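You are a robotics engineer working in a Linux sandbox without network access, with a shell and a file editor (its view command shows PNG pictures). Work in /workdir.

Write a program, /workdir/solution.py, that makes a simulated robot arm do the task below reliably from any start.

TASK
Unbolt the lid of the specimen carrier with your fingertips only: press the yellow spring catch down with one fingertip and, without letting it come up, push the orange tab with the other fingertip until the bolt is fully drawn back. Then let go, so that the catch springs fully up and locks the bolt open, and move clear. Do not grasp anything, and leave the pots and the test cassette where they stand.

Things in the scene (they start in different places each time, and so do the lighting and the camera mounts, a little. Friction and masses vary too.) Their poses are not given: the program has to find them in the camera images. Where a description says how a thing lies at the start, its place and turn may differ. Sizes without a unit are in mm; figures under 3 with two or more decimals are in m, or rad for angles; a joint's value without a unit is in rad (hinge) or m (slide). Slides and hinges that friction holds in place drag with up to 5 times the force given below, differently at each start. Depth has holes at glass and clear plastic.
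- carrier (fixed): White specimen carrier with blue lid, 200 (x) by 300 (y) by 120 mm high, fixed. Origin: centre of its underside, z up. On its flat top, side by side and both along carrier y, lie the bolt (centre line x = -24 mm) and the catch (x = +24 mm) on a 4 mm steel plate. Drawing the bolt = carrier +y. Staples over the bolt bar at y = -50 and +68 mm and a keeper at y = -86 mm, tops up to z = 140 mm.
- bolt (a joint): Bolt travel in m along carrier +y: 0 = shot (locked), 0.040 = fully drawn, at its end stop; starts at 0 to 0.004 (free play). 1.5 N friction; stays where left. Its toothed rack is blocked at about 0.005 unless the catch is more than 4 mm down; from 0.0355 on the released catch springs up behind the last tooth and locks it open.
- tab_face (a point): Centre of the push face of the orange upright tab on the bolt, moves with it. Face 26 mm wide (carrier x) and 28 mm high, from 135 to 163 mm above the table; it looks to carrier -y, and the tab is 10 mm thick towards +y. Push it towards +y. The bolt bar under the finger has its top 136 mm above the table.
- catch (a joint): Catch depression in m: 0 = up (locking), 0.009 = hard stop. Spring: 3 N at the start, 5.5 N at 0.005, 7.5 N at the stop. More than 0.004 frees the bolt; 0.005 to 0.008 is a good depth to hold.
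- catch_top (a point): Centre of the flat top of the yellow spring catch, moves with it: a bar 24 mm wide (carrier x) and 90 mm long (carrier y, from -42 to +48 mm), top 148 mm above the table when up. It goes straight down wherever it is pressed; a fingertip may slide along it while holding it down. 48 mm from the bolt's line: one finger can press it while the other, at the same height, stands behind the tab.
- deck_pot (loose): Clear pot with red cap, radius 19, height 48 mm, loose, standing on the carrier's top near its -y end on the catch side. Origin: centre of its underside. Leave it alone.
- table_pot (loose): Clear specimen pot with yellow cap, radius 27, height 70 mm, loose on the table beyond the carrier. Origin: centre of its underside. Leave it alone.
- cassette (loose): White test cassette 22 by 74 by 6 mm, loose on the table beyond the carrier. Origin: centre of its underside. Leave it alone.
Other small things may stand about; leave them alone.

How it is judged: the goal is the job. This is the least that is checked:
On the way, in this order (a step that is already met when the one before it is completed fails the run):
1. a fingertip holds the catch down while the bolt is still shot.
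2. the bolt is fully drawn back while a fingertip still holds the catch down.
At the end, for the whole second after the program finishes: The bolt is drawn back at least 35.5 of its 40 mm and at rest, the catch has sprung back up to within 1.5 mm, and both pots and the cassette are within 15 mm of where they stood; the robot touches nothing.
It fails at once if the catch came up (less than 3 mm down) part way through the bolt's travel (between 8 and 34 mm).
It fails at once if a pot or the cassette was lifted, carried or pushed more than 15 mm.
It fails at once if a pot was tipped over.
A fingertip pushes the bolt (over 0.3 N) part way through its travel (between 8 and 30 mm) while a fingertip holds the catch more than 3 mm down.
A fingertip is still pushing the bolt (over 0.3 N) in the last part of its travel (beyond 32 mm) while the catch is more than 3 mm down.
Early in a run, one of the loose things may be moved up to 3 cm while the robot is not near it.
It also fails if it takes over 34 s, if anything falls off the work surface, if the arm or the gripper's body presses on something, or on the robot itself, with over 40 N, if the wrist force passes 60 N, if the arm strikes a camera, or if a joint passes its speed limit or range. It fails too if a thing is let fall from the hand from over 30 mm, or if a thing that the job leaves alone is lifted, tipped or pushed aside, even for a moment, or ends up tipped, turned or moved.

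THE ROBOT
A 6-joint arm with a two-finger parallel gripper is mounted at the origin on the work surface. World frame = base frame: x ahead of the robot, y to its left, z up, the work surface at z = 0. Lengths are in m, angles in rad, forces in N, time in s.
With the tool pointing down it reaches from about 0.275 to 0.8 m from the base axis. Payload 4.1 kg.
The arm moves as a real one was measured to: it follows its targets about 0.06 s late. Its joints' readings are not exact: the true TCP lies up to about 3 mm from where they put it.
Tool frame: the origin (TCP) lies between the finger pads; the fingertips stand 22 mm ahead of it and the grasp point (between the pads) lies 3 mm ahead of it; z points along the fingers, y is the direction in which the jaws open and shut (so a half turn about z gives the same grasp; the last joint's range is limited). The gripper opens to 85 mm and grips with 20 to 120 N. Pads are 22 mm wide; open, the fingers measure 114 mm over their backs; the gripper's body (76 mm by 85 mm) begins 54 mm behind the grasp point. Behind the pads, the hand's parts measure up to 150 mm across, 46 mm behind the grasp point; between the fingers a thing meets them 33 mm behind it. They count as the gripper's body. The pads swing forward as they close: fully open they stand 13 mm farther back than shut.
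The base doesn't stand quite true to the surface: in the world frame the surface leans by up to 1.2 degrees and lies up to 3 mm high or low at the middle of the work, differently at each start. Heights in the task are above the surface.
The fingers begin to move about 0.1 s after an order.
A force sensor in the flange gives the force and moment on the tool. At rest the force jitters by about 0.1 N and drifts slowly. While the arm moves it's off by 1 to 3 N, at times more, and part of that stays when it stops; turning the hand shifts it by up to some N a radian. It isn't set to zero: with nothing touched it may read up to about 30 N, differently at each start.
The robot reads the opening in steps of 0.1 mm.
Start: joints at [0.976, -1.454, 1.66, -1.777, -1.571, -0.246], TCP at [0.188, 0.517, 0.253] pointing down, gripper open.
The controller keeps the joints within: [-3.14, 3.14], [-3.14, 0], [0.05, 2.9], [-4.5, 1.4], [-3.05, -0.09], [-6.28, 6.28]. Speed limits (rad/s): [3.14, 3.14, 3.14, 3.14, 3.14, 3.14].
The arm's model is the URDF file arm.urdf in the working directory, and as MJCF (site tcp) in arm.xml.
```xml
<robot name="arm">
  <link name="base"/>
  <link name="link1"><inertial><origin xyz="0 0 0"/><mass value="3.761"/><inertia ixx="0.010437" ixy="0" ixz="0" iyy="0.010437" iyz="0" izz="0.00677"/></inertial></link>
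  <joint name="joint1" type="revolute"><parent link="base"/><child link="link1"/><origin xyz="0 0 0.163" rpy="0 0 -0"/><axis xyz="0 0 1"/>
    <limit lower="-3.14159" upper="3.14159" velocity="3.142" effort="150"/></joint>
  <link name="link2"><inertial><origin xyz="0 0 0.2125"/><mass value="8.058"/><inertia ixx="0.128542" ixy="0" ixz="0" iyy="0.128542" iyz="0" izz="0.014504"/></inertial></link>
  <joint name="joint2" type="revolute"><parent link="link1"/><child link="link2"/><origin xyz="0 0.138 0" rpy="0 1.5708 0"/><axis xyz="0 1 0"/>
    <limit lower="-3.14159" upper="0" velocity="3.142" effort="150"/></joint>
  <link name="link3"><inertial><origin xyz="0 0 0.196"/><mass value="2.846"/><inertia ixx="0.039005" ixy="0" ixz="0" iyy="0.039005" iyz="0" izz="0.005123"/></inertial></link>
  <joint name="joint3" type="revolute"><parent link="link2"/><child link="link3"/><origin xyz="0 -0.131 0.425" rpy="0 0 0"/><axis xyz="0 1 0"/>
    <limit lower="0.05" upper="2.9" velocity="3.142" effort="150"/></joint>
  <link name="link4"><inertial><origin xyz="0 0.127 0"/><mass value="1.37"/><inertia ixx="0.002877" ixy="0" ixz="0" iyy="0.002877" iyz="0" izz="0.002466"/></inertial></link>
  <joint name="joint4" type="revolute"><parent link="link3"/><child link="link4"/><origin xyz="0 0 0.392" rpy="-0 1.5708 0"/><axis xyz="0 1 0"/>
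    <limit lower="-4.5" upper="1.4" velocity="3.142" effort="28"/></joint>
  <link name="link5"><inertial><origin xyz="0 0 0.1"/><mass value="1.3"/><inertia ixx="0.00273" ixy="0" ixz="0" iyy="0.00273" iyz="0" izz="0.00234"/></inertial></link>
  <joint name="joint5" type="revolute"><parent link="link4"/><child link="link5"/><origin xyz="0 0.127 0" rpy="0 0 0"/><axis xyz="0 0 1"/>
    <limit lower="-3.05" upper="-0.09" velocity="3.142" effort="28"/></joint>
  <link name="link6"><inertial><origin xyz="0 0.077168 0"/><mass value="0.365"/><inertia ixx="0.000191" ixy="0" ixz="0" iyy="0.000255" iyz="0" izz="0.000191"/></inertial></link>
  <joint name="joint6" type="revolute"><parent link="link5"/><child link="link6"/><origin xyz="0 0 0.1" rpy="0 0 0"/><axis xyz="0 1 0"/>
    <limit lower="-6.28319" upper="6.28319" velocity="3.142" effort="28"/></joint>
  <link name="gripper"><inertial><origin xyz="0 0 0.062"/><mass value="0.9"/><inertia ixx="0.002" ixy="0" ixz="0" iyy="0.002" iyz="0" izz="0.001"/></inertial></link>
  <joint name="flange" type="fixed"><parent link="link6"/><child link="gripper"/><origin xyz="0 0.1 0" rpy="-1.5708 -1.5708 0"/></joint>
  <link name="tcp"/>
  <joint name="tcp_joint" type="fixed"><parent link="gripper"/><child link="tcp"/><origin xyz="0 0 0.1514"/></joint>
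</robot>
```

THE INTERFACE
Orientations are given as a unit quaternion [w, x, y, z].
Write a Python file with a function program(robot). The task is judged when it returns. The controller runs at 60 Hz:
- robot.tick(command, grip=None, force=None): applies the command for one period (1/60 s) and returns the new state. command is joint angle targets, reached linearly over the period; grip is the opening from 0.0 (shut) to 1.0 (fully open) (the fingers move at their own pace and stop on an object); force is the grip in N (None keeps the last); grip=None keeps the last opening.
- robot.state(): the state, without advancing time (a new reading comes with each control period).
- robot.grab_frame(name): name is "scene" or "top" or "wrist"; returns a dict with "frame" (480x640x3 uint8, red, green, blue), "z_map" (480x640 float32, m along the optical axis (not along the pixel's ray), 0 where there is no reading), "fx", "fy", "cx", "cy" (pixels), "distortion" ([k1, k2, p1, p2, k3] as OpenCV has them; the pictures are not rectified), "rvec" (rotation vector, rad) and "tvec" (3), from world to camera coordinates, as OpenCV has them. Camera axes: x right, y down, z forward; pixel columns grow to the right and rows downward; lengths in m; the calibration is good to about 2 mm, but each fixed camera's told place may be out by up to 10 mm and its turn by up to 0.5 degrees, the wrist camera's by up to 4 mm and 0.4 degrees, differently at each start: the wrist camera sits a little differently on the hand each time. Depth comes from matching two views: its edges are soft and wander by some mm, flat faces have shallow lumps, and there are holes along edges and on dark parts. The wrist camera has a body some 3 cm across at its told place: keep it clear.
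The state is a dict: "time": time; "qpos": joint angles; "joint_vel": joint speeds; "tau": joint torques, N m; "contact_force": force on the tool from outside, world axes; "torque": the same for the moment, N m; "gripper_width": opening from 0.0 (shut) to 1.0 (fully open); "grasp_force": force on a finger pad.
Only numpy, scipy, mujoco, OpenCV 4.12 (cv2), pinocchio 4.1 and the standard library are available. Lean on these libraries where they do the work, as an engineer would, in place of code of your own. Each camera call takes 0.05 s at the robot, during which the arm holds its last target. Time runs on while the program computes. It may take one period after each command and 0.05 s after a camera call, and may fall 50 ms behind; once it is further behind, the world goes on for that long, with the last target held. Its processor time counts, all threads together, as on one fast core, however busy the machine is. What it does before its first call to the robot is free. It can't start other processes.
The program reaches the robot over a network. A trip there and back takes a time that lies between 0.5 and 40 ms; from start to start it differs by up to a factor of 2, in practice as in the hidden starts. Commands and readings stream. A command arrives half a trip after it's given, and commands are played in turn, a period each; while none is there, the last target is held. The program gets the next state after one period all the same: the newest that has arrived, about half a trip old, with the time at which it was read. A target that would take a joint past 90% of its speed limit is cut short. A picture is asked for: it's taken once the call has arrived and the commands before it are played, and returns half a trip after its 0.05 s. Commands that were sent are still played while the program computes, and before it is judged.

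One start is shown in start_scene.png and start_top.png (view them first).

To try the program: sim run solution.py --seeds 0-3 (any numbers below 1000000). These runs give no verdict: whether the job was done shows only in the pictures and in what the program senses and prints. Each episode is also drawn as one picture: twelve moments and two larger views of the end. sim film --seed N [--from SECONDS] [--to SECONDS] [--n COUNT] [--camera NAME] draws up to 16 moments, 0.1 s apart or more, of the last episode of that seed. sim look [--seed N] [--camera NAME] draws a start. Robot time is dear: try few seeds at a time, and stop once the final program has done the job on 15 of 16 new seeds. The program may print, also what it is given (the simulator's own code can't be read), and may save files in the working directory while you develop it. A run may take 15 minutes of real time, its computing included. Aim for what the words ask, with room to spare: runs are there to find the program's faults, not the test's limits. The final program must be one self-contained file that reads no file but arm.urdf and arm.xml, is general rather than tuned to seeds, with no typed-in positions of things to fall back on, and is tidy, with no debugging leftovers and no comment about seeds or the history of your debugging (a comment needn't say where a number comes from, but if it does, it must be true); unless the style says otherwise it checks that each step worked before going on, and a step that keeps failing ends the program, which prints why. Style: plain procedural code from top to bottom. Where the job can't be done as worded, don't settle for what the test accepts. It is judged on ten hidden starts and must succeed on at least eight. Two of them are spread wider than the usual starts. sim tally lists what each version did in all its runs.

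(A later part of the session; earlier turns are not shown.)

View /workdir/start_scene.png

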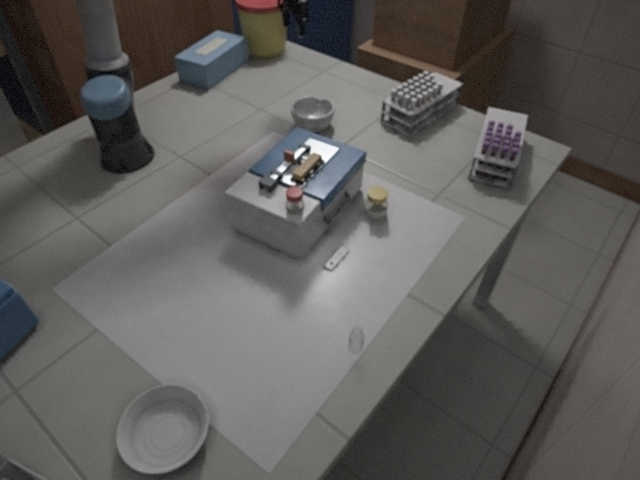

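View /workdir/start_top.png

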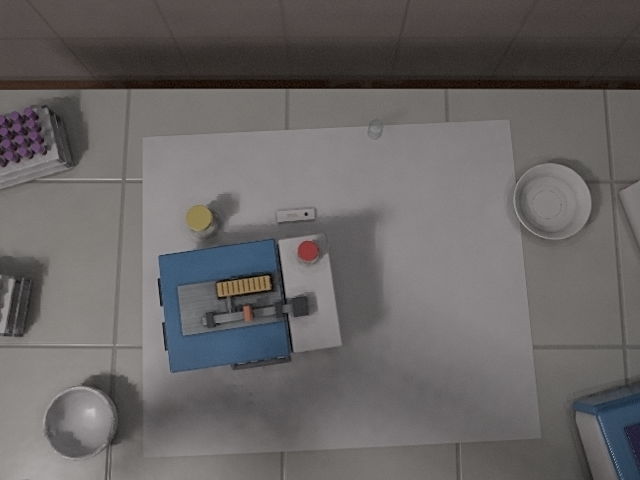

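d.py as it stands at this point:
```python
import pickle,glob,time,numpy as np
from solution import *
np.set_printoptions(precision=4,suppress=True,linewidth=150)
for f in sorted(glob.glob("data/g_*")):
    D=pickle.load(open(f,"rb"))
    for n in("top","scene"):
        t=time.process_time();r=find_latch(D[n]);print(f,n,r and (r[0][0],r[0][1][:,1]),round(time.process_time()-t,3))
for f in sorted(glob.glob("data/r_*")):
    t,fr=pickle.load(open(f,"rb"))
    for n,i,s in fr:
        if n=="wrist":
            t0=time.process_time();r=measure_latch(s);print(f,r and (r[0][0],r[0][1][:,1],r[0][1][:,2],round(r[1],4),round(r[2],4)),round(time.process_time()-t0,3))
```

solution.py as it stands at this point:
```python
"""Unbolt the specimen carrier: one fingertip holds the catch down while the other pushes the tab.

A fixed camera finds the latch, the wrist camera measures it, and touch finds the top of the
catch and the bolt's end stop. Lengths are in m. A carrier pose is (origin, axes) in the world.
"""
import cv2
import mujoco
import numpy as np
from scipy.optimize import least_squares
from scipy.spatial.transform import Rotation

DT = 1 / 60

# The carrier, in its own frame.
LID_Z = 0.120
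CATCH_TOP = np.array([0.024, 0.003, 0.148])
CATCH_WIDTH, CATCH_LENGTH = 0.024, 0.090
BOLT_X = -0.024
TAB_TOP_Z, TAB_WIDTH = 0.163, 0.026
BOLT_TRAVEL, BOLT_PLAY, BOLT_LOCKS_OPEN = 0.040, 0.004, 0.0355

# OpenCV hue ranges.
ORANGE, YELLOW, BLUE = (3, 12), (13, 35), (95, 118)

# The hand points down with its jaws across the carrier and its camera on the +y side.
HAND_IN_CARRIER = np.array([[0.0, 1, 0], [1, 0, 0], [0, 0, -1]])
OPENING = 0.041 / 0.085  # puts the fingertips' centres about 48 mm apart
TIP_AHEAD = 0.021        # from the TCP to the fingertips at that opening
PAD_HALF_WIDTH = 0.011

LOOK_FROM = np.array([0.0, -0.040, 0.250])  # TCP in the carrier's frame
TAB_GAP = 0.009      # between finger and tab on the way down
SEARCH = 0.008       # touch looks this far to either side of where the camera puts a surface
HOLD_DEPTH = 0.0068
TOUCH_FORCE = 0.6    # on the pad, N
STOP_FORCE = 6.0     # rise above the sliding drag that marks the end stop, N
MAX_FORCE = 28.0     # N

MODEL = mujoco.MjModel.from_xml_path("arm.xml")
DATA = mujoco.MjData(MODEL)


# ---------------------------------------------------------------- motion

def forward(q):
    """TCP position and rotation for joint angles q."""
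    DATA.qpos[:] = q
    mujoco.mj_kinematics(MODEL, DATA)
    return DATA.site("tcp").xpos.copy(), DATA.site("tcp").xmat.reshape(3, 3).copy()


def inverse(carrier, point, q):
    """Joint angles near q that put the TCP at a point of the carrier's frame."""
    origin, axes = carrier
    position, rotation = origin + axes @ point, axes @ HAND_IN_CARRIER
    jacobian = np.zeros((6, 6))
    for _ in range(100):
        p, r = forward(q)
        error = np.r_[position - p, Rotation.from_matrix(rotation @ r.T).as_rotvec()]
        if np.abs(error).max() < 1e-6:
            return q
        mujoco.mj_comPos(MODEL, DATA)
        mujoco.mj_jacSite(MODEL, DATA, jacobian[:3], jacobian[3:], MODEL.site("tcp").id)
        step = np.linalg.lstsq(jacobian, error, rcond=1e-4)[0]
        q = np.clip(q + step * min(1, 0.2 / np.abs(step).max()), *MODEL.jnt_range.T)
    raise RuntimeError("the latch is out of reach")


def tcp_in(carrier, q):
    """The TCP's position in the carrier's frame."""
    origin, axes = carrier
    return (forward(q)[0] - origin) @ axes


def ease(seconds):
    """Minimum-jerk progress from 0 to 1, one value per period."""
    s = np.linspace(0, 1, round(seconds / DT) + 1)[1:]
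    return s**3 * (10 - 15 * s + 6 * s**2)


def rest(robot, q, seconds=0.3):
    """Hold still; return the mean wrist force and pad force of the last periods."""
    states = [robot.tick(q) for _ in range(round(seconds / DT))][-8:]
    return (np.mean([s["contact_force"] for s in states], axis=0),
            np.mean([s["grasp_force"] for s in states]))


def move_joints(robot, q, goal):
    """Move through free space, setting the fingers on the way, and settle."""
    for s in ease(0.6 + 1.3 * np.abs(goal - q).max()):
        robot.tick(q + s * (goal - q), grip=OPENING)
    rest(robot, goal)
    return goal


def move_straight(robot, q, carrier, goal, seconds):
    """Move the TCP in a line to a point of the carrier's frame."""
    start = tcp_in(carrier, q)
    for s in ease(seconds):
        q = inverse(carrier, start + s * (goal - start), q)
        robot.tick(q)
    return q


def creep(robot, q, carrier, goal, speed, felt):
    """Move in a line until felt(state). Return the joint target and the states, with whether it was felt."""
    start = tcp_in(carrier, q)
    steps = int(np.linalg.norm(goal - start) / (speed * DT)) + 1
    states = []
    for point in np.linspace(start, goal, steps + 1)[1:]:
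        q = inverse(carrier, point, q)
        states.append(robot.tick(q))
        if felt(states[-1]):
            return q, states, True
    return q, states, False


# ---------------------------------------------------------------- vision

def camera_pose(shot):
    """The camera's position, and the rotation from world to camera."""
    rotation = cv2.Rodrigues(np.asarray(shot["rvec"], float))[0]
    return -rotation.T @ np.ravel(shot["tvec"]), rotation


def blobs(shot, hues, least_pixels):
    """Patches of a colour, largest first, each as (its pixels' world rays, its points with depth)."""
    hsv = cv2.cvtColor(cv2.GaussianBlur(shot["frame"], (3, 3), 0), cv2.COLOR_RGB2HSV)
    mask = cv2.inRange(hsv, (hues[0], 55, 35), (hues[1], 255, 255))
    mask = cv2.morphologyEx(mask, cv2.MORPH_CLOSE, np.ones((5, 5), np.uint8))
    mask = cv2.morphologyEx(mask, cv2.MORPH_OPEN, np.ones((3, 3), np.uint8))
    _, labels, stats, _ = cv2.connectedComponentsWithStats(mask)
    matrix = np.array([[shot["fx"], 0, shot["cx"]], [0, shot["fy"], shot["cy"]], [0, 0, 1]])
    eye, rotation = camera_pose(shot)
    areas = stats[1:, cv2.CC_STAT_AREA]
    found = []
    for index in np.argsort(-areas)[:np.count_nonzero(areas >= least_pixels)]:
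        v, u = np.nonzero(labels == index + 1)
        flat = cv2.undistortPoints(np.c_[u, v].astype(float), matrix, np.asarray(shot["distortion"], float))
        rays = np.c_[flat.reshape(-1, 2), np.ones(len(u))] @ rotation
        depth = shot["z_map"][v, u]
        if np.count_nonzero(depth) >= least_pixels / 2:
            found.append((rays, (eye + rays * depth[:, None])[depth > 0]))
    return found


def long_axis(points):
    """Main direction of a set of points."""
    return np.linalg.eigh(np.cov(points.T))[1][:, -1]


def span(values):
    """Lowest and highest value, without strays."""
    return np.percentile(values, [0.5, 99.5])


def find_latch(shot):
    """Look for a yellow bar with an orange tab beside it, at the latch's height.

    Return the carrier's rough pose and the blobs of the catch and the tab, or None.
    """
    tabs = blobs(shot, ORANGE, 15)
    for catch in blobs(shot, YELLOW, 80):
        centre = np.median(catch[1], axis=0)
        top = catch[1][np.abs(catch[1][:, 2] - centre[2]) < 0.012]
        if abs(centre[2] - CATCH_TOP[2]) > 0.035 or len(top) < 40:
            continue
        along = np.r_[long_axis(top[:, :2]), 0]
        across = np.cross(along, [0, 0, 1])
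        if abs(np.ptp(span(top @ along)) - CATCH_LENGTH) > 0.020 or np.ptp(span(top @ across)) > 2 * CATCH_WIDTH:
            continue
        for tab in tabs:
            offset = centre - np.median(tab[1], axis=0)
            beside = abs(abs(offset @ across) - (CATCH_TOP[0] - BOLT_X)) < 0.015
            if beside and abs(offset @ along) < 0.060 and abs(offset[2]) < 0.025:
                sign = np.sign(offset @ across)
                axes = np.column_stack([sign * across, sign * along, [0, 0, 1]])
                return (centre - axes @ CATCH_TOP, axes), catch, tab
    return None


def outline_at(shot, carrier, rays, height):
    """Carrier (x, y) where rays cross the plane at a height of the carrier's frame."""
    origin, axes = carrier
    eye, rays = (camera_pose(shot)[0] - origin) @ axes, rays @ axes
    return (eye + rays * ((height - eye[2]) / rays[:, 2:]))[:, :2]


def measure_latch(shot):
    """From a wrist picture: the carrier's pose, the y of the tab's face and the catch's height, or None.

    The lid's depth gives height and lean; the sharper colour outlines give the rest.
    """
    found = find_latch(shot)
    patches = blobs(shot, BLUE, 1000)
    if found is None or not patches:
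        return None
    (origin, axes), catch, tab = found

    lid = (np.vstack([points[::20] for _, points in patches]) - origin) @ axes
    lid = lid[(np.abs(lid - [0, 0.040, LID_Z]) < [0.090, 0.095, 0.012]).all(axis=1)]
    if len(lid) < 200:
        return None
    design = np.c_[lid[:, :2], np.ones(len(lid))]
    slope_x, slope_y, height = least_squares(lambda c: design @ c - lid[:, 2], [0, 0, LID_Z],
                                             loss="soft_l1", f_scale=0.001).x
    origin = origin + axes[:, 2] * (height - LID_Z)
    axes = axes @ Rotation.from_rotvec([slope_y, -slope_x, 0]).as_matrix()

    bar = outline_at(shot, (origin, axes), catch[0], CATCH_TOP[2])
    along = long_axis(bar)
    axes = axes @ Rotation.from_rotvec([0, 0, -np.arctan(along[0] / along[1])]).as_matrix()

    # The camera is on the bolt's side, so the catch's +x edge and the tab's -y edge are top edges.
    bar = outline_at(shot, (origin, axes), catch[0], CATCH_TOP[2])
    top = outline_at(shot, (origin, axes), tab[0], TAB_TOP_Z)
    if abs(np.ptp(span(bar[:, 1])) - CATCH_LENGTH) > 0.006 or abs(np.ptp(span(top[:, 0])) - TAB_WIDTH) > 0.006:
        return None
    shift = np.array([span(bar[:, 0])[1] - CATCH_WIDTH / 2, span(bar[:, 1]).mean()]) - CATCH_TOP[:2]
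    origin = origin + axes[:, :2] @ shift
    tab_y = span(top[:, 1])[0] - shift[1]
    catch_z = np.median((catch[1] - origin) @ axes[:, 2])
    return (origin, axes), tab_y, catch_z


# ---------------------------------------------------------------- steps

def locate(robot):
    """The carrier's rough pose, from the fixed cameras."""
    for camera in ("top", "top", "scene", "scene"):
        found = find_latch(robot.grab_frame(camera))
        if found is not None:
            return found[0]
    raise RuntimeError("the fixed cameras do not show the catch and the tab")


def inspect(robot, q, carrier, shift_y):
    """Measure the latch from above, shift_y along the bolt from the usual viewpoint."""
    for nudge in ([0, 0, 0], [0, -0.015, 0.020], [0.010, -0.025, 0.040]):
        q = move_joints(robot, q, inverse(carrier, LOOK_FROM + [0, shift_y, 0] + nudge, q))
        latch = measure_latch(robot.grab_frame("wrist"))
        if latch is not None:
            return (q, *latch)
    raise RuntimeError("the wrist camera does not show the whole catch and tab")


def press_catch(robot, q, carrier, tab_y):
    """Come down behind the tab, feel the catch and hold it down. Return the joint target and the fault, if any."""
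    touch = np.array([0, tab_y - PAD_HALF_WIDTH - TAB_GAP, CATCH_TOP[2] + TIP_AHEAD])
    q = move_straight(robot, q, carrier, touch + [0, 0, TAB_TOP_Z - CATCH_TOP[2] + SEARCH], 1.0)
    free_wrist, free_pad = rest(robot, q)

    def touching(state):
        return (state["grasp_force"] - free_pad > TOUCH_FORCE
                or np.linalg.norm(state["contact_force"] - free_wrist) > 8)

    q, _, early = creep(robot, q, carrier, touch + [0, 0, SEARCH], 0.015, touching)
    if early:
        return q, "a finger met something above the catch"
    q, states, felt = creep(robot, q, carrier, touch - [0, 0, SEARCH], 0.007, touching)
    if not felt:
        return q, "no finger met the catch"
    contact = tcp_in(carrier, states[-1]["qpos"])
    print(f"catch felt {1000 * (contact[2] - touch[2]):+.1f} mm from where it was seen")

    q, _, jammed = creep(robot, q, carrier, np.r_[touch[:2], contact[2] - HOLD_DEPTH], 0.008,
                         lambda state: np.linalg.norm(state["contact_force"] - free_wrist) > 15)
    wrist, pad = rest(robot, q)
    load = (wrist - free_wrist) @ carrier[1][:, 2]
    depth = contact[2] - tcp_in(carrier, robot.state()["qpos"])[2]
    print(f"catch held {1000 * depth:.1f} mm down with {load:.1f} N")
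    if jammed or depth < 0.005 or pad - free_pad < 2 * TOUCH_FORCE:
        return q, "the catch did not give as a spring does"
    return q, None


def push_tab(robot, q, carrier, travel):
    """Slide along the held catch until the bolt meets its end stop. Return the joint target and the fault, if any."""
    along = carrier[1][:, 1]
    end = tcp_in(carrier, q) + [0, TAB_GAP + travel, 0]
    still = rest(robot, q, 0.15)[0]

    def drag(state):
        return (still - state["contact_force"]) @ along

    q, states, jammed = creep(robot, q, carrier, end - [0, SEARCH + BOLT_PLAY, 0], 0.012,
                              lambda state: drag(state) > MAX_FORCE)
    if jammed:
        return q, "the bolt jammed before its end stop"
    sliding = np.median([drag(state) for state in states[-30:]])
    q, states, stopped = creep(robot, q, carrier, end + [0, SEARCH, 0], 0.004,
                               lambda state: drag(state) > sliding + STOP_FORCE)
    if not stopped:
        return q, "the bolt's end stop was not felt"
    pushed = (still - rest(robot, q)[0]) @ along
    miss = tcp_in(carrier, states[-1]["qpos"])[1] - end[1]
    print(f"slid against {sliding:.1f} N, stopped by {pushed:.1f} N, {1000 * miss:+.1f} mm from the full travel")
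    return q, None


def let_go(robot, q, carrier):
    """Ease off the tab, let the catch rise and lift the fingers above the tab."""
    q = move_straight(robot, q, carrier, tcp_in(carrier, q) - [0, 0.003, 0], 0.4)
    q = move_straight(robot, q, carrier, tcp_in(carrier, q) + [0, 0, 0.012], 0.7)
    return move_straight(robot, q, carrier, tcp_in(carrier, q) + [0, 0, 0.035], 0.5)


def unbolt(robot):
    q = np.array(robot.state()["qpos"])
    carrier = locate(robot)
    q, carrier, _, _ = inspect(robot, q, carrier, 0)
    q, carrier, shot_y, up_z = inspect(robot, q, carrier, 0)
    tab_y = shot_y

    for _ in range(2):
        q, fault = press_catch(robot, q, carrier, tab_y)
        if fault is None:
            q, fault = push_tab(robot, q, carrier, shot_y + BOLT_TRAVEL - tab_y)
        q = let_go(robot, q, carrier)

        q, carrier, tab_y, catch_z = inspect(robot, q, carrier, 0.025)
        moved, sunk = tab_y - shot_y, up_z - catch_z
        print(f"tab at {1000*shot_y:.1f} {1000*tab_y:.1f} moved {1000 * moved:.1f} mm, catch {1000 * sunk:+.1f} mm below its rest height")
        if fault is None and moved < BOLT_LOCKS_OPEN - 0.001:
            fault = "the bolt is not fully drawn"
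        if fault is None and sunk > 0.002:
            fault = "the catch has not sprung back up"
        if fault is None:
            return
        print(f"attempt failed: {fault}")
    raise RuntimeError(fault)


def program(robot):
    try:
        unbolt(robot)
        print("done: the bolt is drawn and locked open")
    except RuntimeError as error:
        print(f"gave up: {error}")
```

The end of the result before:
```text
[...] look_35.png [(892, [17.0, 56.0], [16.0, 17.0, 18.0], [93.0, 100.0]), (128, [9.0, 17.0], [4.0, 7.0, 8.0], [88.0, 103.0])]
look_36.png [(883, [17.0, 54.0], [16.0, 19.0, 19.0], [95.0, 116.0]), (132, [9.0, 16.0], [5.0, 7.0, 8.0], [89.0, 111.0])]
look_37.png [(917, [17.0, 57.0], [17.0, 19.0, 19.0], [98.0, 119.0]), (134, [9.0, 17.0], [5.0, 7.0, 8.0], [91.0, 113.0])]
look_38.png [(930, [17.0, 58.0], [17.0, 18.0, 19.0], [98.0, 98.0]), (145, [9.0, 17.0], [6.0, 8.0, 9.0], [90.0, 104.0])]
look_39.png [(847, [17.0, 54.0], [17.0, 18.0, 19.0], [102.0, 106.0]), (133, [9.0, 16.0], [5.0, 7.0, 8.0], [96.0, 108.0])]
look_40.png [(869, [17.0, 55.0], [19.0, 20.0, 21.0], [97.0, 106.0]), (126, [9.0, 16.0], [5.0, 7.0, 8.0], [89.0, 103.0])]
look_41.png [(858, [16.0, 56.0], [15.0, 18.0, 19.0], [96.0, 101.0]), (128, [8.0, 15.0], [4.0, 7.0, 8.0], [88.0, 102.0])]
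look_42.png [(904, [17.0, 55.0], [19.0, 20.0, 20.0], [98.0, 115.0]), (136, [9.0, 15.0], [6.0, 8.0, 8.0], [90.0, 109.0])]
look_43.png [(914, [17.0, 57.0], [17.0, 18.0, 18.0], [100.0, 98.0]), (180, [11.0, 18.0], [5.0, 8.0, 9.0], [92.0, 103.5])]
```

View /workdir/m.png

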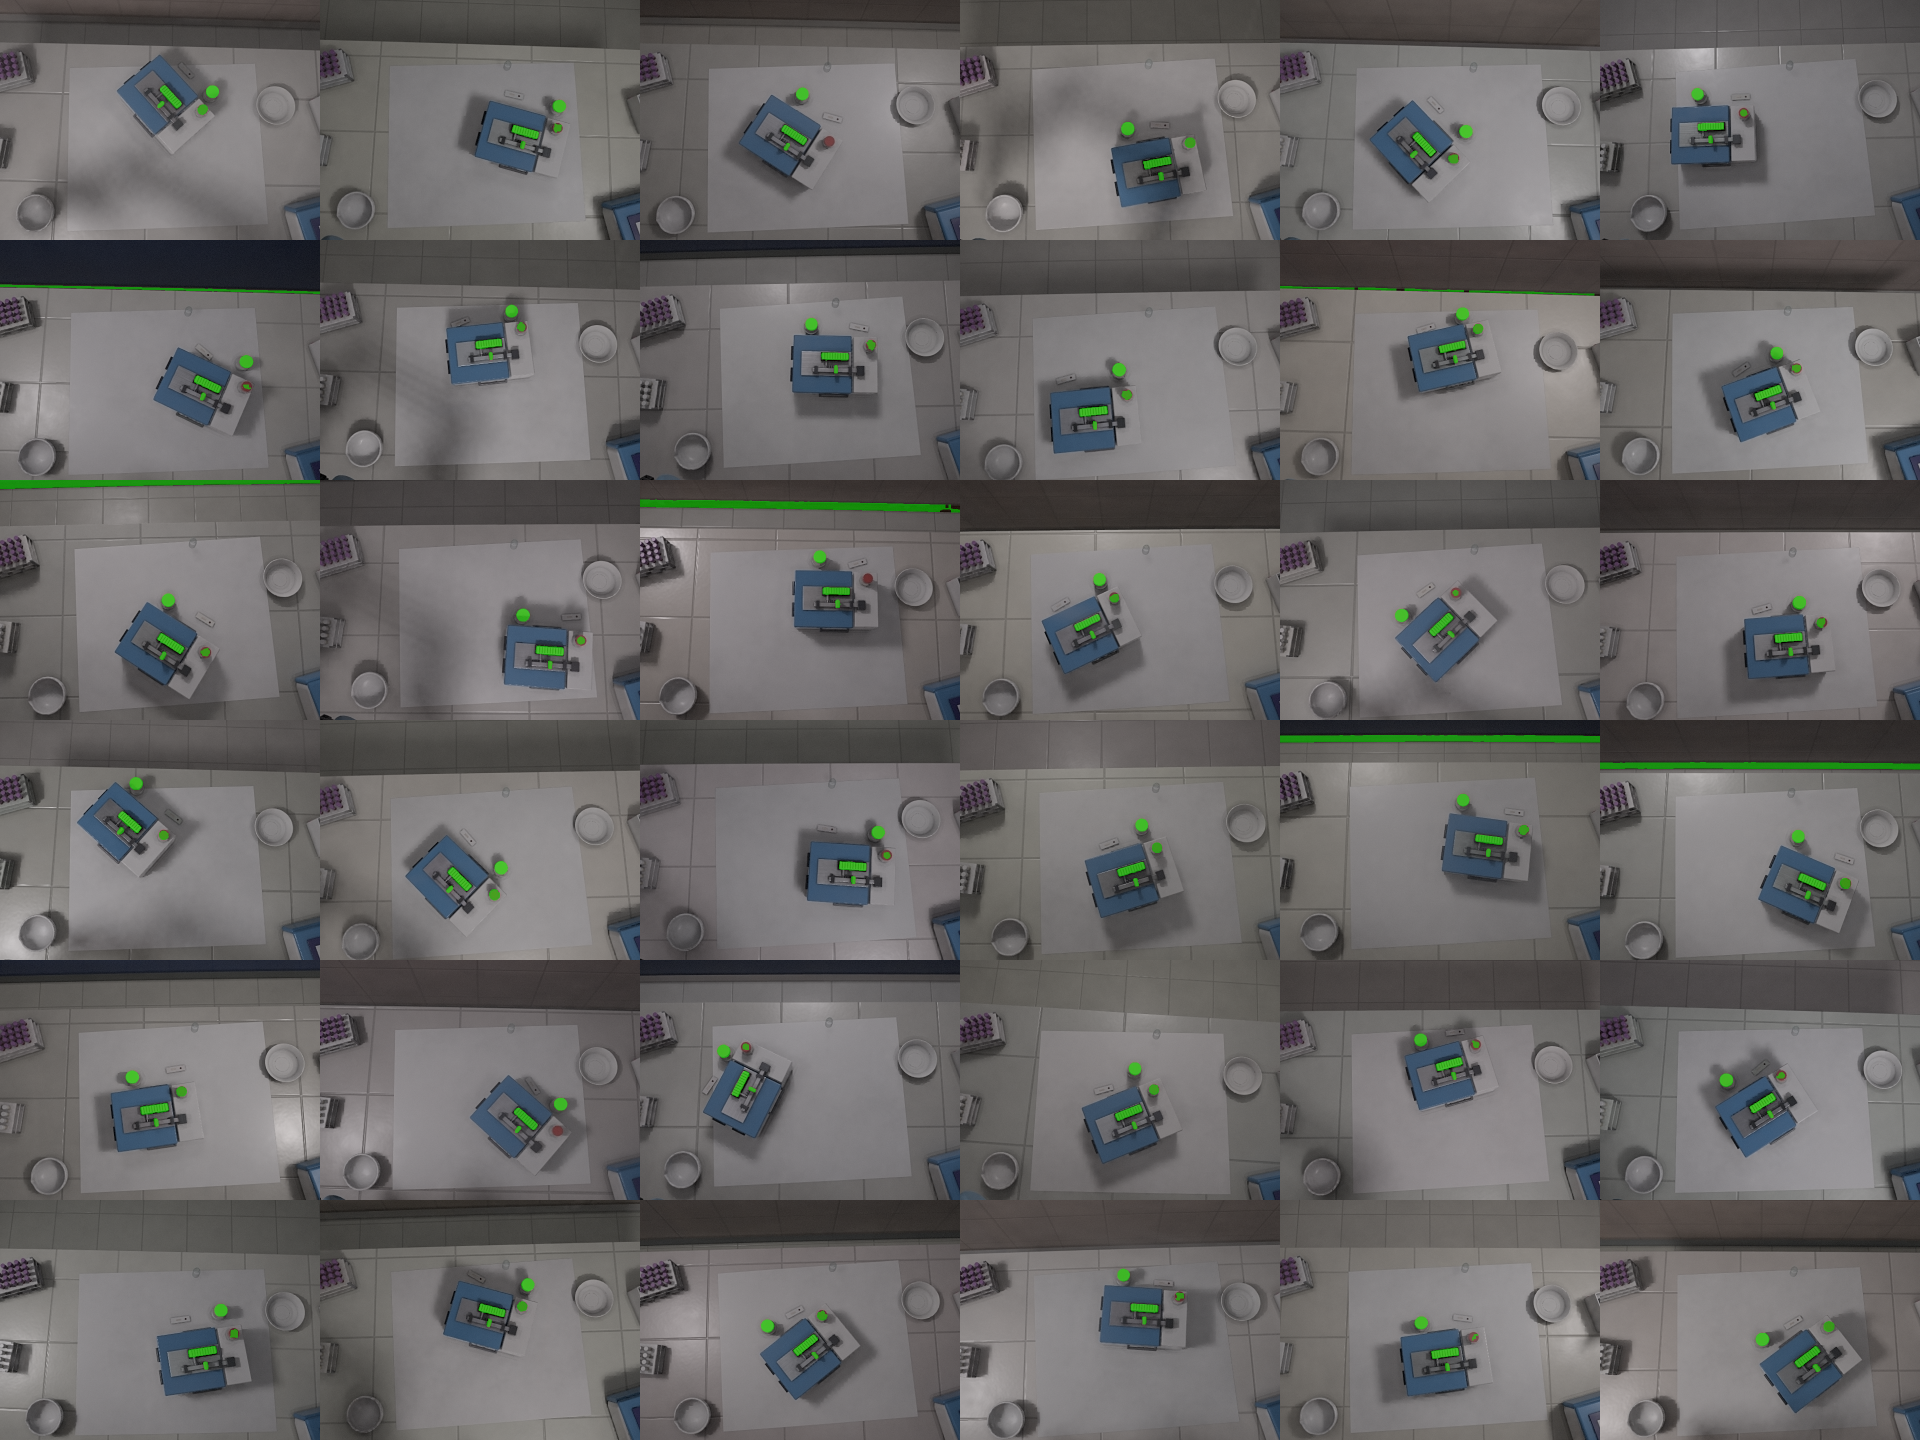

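```bash
cd /workdir; python - <<'E'
s=open("solution.py").read()
def rep(a,b):
    global s
    assert s.count(a)==1,a
    s=s.replace(a,b)
rep("A fixed camera finds","The top camera finds")
rep('''# OpenCV hue ranges.
ORANGE, YELLOW, BLUE = (3, 12), (13, 35), (95, 118)''','''# OpenCV hue ranges. WARM covers both the catch and the tab, which are told apart by shape.
WARM, BLUE = (0, 40), (92, 120)''')
rep("[0.0, -0.040, 0.250]","[0.0, -0.036, 0.250]")
rep('''TAB_GAP = 0.009      # between finger and tab on the way down
SEARCH = 0.008       # touch looks this far to either side of where the camera puts a surface
HOLD_DEPTH = 0.0068
TOUCH_FORCE = 0.6    # on the pad, N
STOP_FORCE = 6.0     # rise above the sliding drag that marks the end stop, N
MAX_FORCE = 28.0     # N
''','''TAB_GAP = 0.009     # between finger and tab on the way down
SEARCH = 0.008      # touch looks this far to either side of where the camera puts a surface
HOLD_DEPTH = 0.007  # of the catch
TOUCH_FORCE = 0.6   # on the pad, N
STOP_FORCE = 8.0    # rise above the sliding drag that marks the end stop, N
JAM_FORCE = 26.0    # more drag than the catch and a free bolt can give, N
LAST_START = 20.5   # an attempt begun later than this would run out of time, s
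''')
rep("(hues[0], 55, 35)","(hues[0], 50, 35)")
rep('''    tabs = blobs(shot, ORANGE, 15)
    for catch in blobs(shot, YELLOW, 80):
''','''    warm = blobs(shot, WARM, 30)
    for catch in warm:
''')
rep("for tab in tabs:","for tab in warm:")
rep("# The camera is on the bolt's side, so the catch's +x edge and the tab's -y edge are top edges.","# Seen from the bolt's side and from +y, the +x and -y outlines are edges of the top faces.")
rep("np.array([span(bar[:, 0])[1] - CATCH_WIDTH / 2, span(bar[:, 1]).mean()]) - CATCH_TOP[:2]","[span(bar[:, 0])[1] - CATCH_WIDTH / 2, span(bar[:, 1])[0] + CATCH_LENGTH / 2] - CATCH_TOP[:2]")
rep('''from the fixed cameras."""
    for camera in ("top", "top", "scene", "scene"):
        found = find_latch(robot.grab_frame(camera))''','''from the top camera."""
    for _ in range(4):
        found = find_latch(robot.grab_frame("top"))''')
rep("the fixed cameras do not show","the top camera does not show")
rep('''def inspect(robot, q, carrier, shift_y):
    """Measure the latch from above, shift_y along the bolt from the usual viewpoint."""''','''def inspect(robot, q, carrier):
    """Measure the latch from above, trying other viewpoints if it is hidden or in glare."""''')
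rep("LOOK_FROM + [0, shift_y, 0] + nudge","LOOK_FROM + nudge")
rep('''    end = tcp_in(carrier, q) + [0, TAB_GAP + travel, 0]
''','''    start = tcp_in(carrier, q)
    end = start + [0, TAB_GAP + travel, 0]
    slow_from = start + [0, max(TAB_GAP + travel - SEARCH - BOLT_PLAY, 0.004), 0]
''')
rep('''end - [0, SEARCH + BOLT_PLAY, 0], 0.012,
                              lambda state: drag(state) > MAX_FORCE)''','''slow_from, 0.012, lambda state: drag(state) > JAM_FORCE)''')
rep("[0, 0.003, 0], 0.4)","[0, 0.004, 0], 0.4)")
a=s.index("def unbolt");b=s.index("def program")
s=s[:a]+'''def unbolt(robot):
    """The whole job. Raises RuntimeError with the reason if it cannot be done."""
    q = np.array(robot.state()["qpos"])
    carrier = locate(robot)
    q, carrier, _, _ = inspect(robot, q, carrier)  # only to centre the next view
    q, carrier, shot_y, up_z = inspect(robot, q, carrier)
    drawn = 0.0

    while True:
        q, fault = press_catch(robot, q, carrier, shot_y + drawn)
        if fault is None:
            q, fault = push_tab(robot, q, carrier, BOLT_TRAVEL - drawn)
        q = let_go(robot, q, carrier)

        q, carrier, tab_y, catch_z = inspect(robot, q, carrier)
        drawn, sunk = tab_y - shot_y, up_z - catch_z
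        print(f"tab moved {1000 * drawn:.1f} mm, catch {1000 * sunk:+.1f} mm below its rest height")
        if fault is None and drawn < BOLT_TRAVEL - BOLT_PLAY - SIGHT_ERROR:
            fault = "the bolt is not fully drawn"
        if fault is None and sunk > SIGHT_ERROR:
            fault = "the catch has not sprung back up"
        if fault is None:
            return
        if robot.state()["time"] > LAST_START:
            raise RuntimeError(fault)
        print(f"trying again: {fault}")


'''+s[b:]
rep("BOLT_TRAVEL, BOLT_PLAY, BOLT_LOCKS_OPEN = 0.040, 0.004, 0.0355","BOLT_TRAVEL, BOLT_PLAY = 0.040, 0.004")
rep("TAB_GAP = 0.009 ","SIGHT_ERROR = 0.0015  # allowed between two wrist pictures from the same place\nTAB_GAP = 0.009 ")
import re
a=s.index("SIGHT_ERROR = ");b=s.index("MODEL = ")
blk="".join((l.split("#")[0].rstrip().ljust(22)+"#"+l.split("#")[1]+"\n") if "#" in l else l+"\n" for l in s[a:b].splitlines())
s=s[:a]+blk+s[b:]
open("solution.py","w").write(s)
E
python d.py
cat > e.py <<'E'
from solution import *
q0=np.array([0.976,-1.454,1.66,-1.777,-1.571,-0.246]);lo=9;bad=[];vm=0
for x in np.arange(.33,.8,.05):
  for y in np.arange(-.35,.36,.1):
    for a in np.radians([-100,-60,0,60,100]):
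      c=(np.array([x,y,0]),Rotation.from_rotvec([0,0,a]).as_matrix())
      try:q=inverse(c,LOOK_FROM,q0);inverse(c,np.array([0,.03,.16]),q)
      except RuntimeError: bad.append((round(np.hypot(x,y),2)));continue
      z=min(forward(q0+s*(q-q0))[0][2] for s in np.linspace(0,1,20));lo=min(lo,z);vm=max(vm,np.abs(q-q0).max())
print(lo,vm,sorted(set(bad)))
E
python e.py; rm data/r_*; cat solution.py logtail.py > dev.py; sim run dev.py --seeds 124-126
```

```text
data/g_11570.pkl top (array([ 0.6015, -0.1197, -0.0034]), array([0.0691, 0.9976, 0.    ])) 0.013
data/g_11570.pkl scene None 0.023
data/g_11612.pkl top (array([ 0.4842,  0.1282, -0.0066]), array([-0.8604,  0.5097,  0.    ])) 0.01
data/g_11612.pkl scene (array([ 0.5016,  0.1071, -0.0045]), array([-0.859 ,  0.5119,  0.    ])) 0.017
data/g_39296.pkl top (array([ 0.6891,  0.0526, -0.0123]), array([ 0.7422,  0.6702, -0.    ])) 0.008
data/g_39296.pkl scene None 0.019
data/g_55759.pkl top (array([ 0.5194,  0.0313, -0.0027]), array([0.1825, 0.9832, 0.    ])) 0.008
data/g_55759.pkl scene None 0.018
data/r_11570.pkl (array([ 0.6051, -0.1137, -0.0016]), array([0.0769, 0.997 , 0.0022]), array([-0.0182, -0.0008,  0.9998]), np.float64(-0.004), np.float64(0.1477)) 0.029
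data/r_11570.pkl (array([ 0.6051, -0.1134, -0.0015]), array([0.0777, 0.997 , 0.0023]), array([-0.0191, -0.0008,  0.9998]), np.float64(-0.004), np.float64(0.1477)) 0.024
data/r_11570.pkl (array([ 0.6052, -0.1135, -0.0014]), array([0.076 , 0.9971, 0.0024]), array([-0.0189, -0.001 ,  0.9998]), np.float64(0.0331), np.float64(0.1477)) 0.025
data/r_11612.pkl (array([0.4879, 0.1137, 0.0038]), array([-0.8595,  0.511 ,  0.0089]), array([0.0139, 0.0059, 0.9999]), np.float64(-0.0043), np.float64(0.1478)) 0.025
data/r_11612.pkl (array([0.4875, 0.1135, 0.0038]), array([-0.8616,  0.5075,  0.0095]), array([0.014 , 0.0052, 0.9999]), np.float64(-0.0048), np.float64(0.1478)) 0.027
data/r_11612.pkl (array([0.4877, 0.1135, 0.0039]), array([-0.862 ,  0.5068,  0.0091]), array([0.0138, 0.0055, 0.9999]), np.float64(0.0337), np.float64(0.1477)) 0.026
data/r_55759.pkl (array([ 0.5168,  0.027 , -0.001 ]), array([0.1723, 0.985 , 0.0125]), array([-0.0086, -0.0112,  0.9999]), np.float64(-0.004), np.float64(0.1477)) 0.028
data/r_55759.pkl (array([ 0.5166,  0.0268, -0.001 ]), array([0.1768, 0.9842, 0.0121]), array([-0.0093, -0.0106,  0.9999]), np.float64(-0.0035), np.float64(0.1477)) 0.027
data/r_55759.pkl (array([ 0.5167,  0.0269, -0.001 ]), array([0.1685, 0.9856, 0.0124]), array([-0.0093, -0.011 ,  0.9999]), np.float64(0.0334), np.float64(0.1477)) 0.026
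0.2499994096838256 4.0952904347430685 [np.float64(0.82), np.float64(0.85)]
seed 124: ran (19.56 s)
  peaks (forces smoothed over 0.04 s; joint_speed as a share of its limit): {'wrist_N': 20.49, 'joint_speed': 0.36}
  printed:
    catch felt +1.4 mm from where it was seen
    catch held 6.6 mm down with 5.8 N
    slid against 11.5 N, stopped by 20.5 N, -1.0 mm from the full travel
    tab moved 36.8 mm, catch +0.0 mm below its rest height
    done: the bolt is drawn and locked open
    log 51503
seed 125: ran (19.77 s)
  peaks (forces smoothed over 0.04 s; joint_speed as a share of its limit): {'wrist_N': 24.71, 'joint_speed': 0.35}
  printed:
    catch felt -0.1 mm from where it was seen
    catch held 6.7 mm down with 4.5 N
    slid against 11.4 N, stopped by 20.9 N, +0.3 mm from the full travel
    tab moved 40.0 mm, catch +0.0 mm below its rest height
    done: the bolt is drawn and locked open
    log 11438
seed 126: ran (19.95 s)
  peaks (forces smoothed over 0.04 s; joint_speed as a share of its limit): {'wrist_N': 21.56, 'joint_speed': 0.38}
  printed:
    catch felt +1.2 mm from where it was seen
    catch held 6.5 mm down with 6.3 N
    slid against 14.5 N, stopped by 23.6 N, -3.1 mm from the full travel
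    tab moved 36.6 mm, catch -0.0 mm below its rest height
    done: the bolt is drawn and locked open
    log 23712
seed 124 drawn, picture: /workdir/pics/film_12_124.png
seed 125 drawn, picture: /workdir/pics/film_12_125.png
seed 126 drawn, picture: /workdir/pics/film_12_126.png
3 run
```

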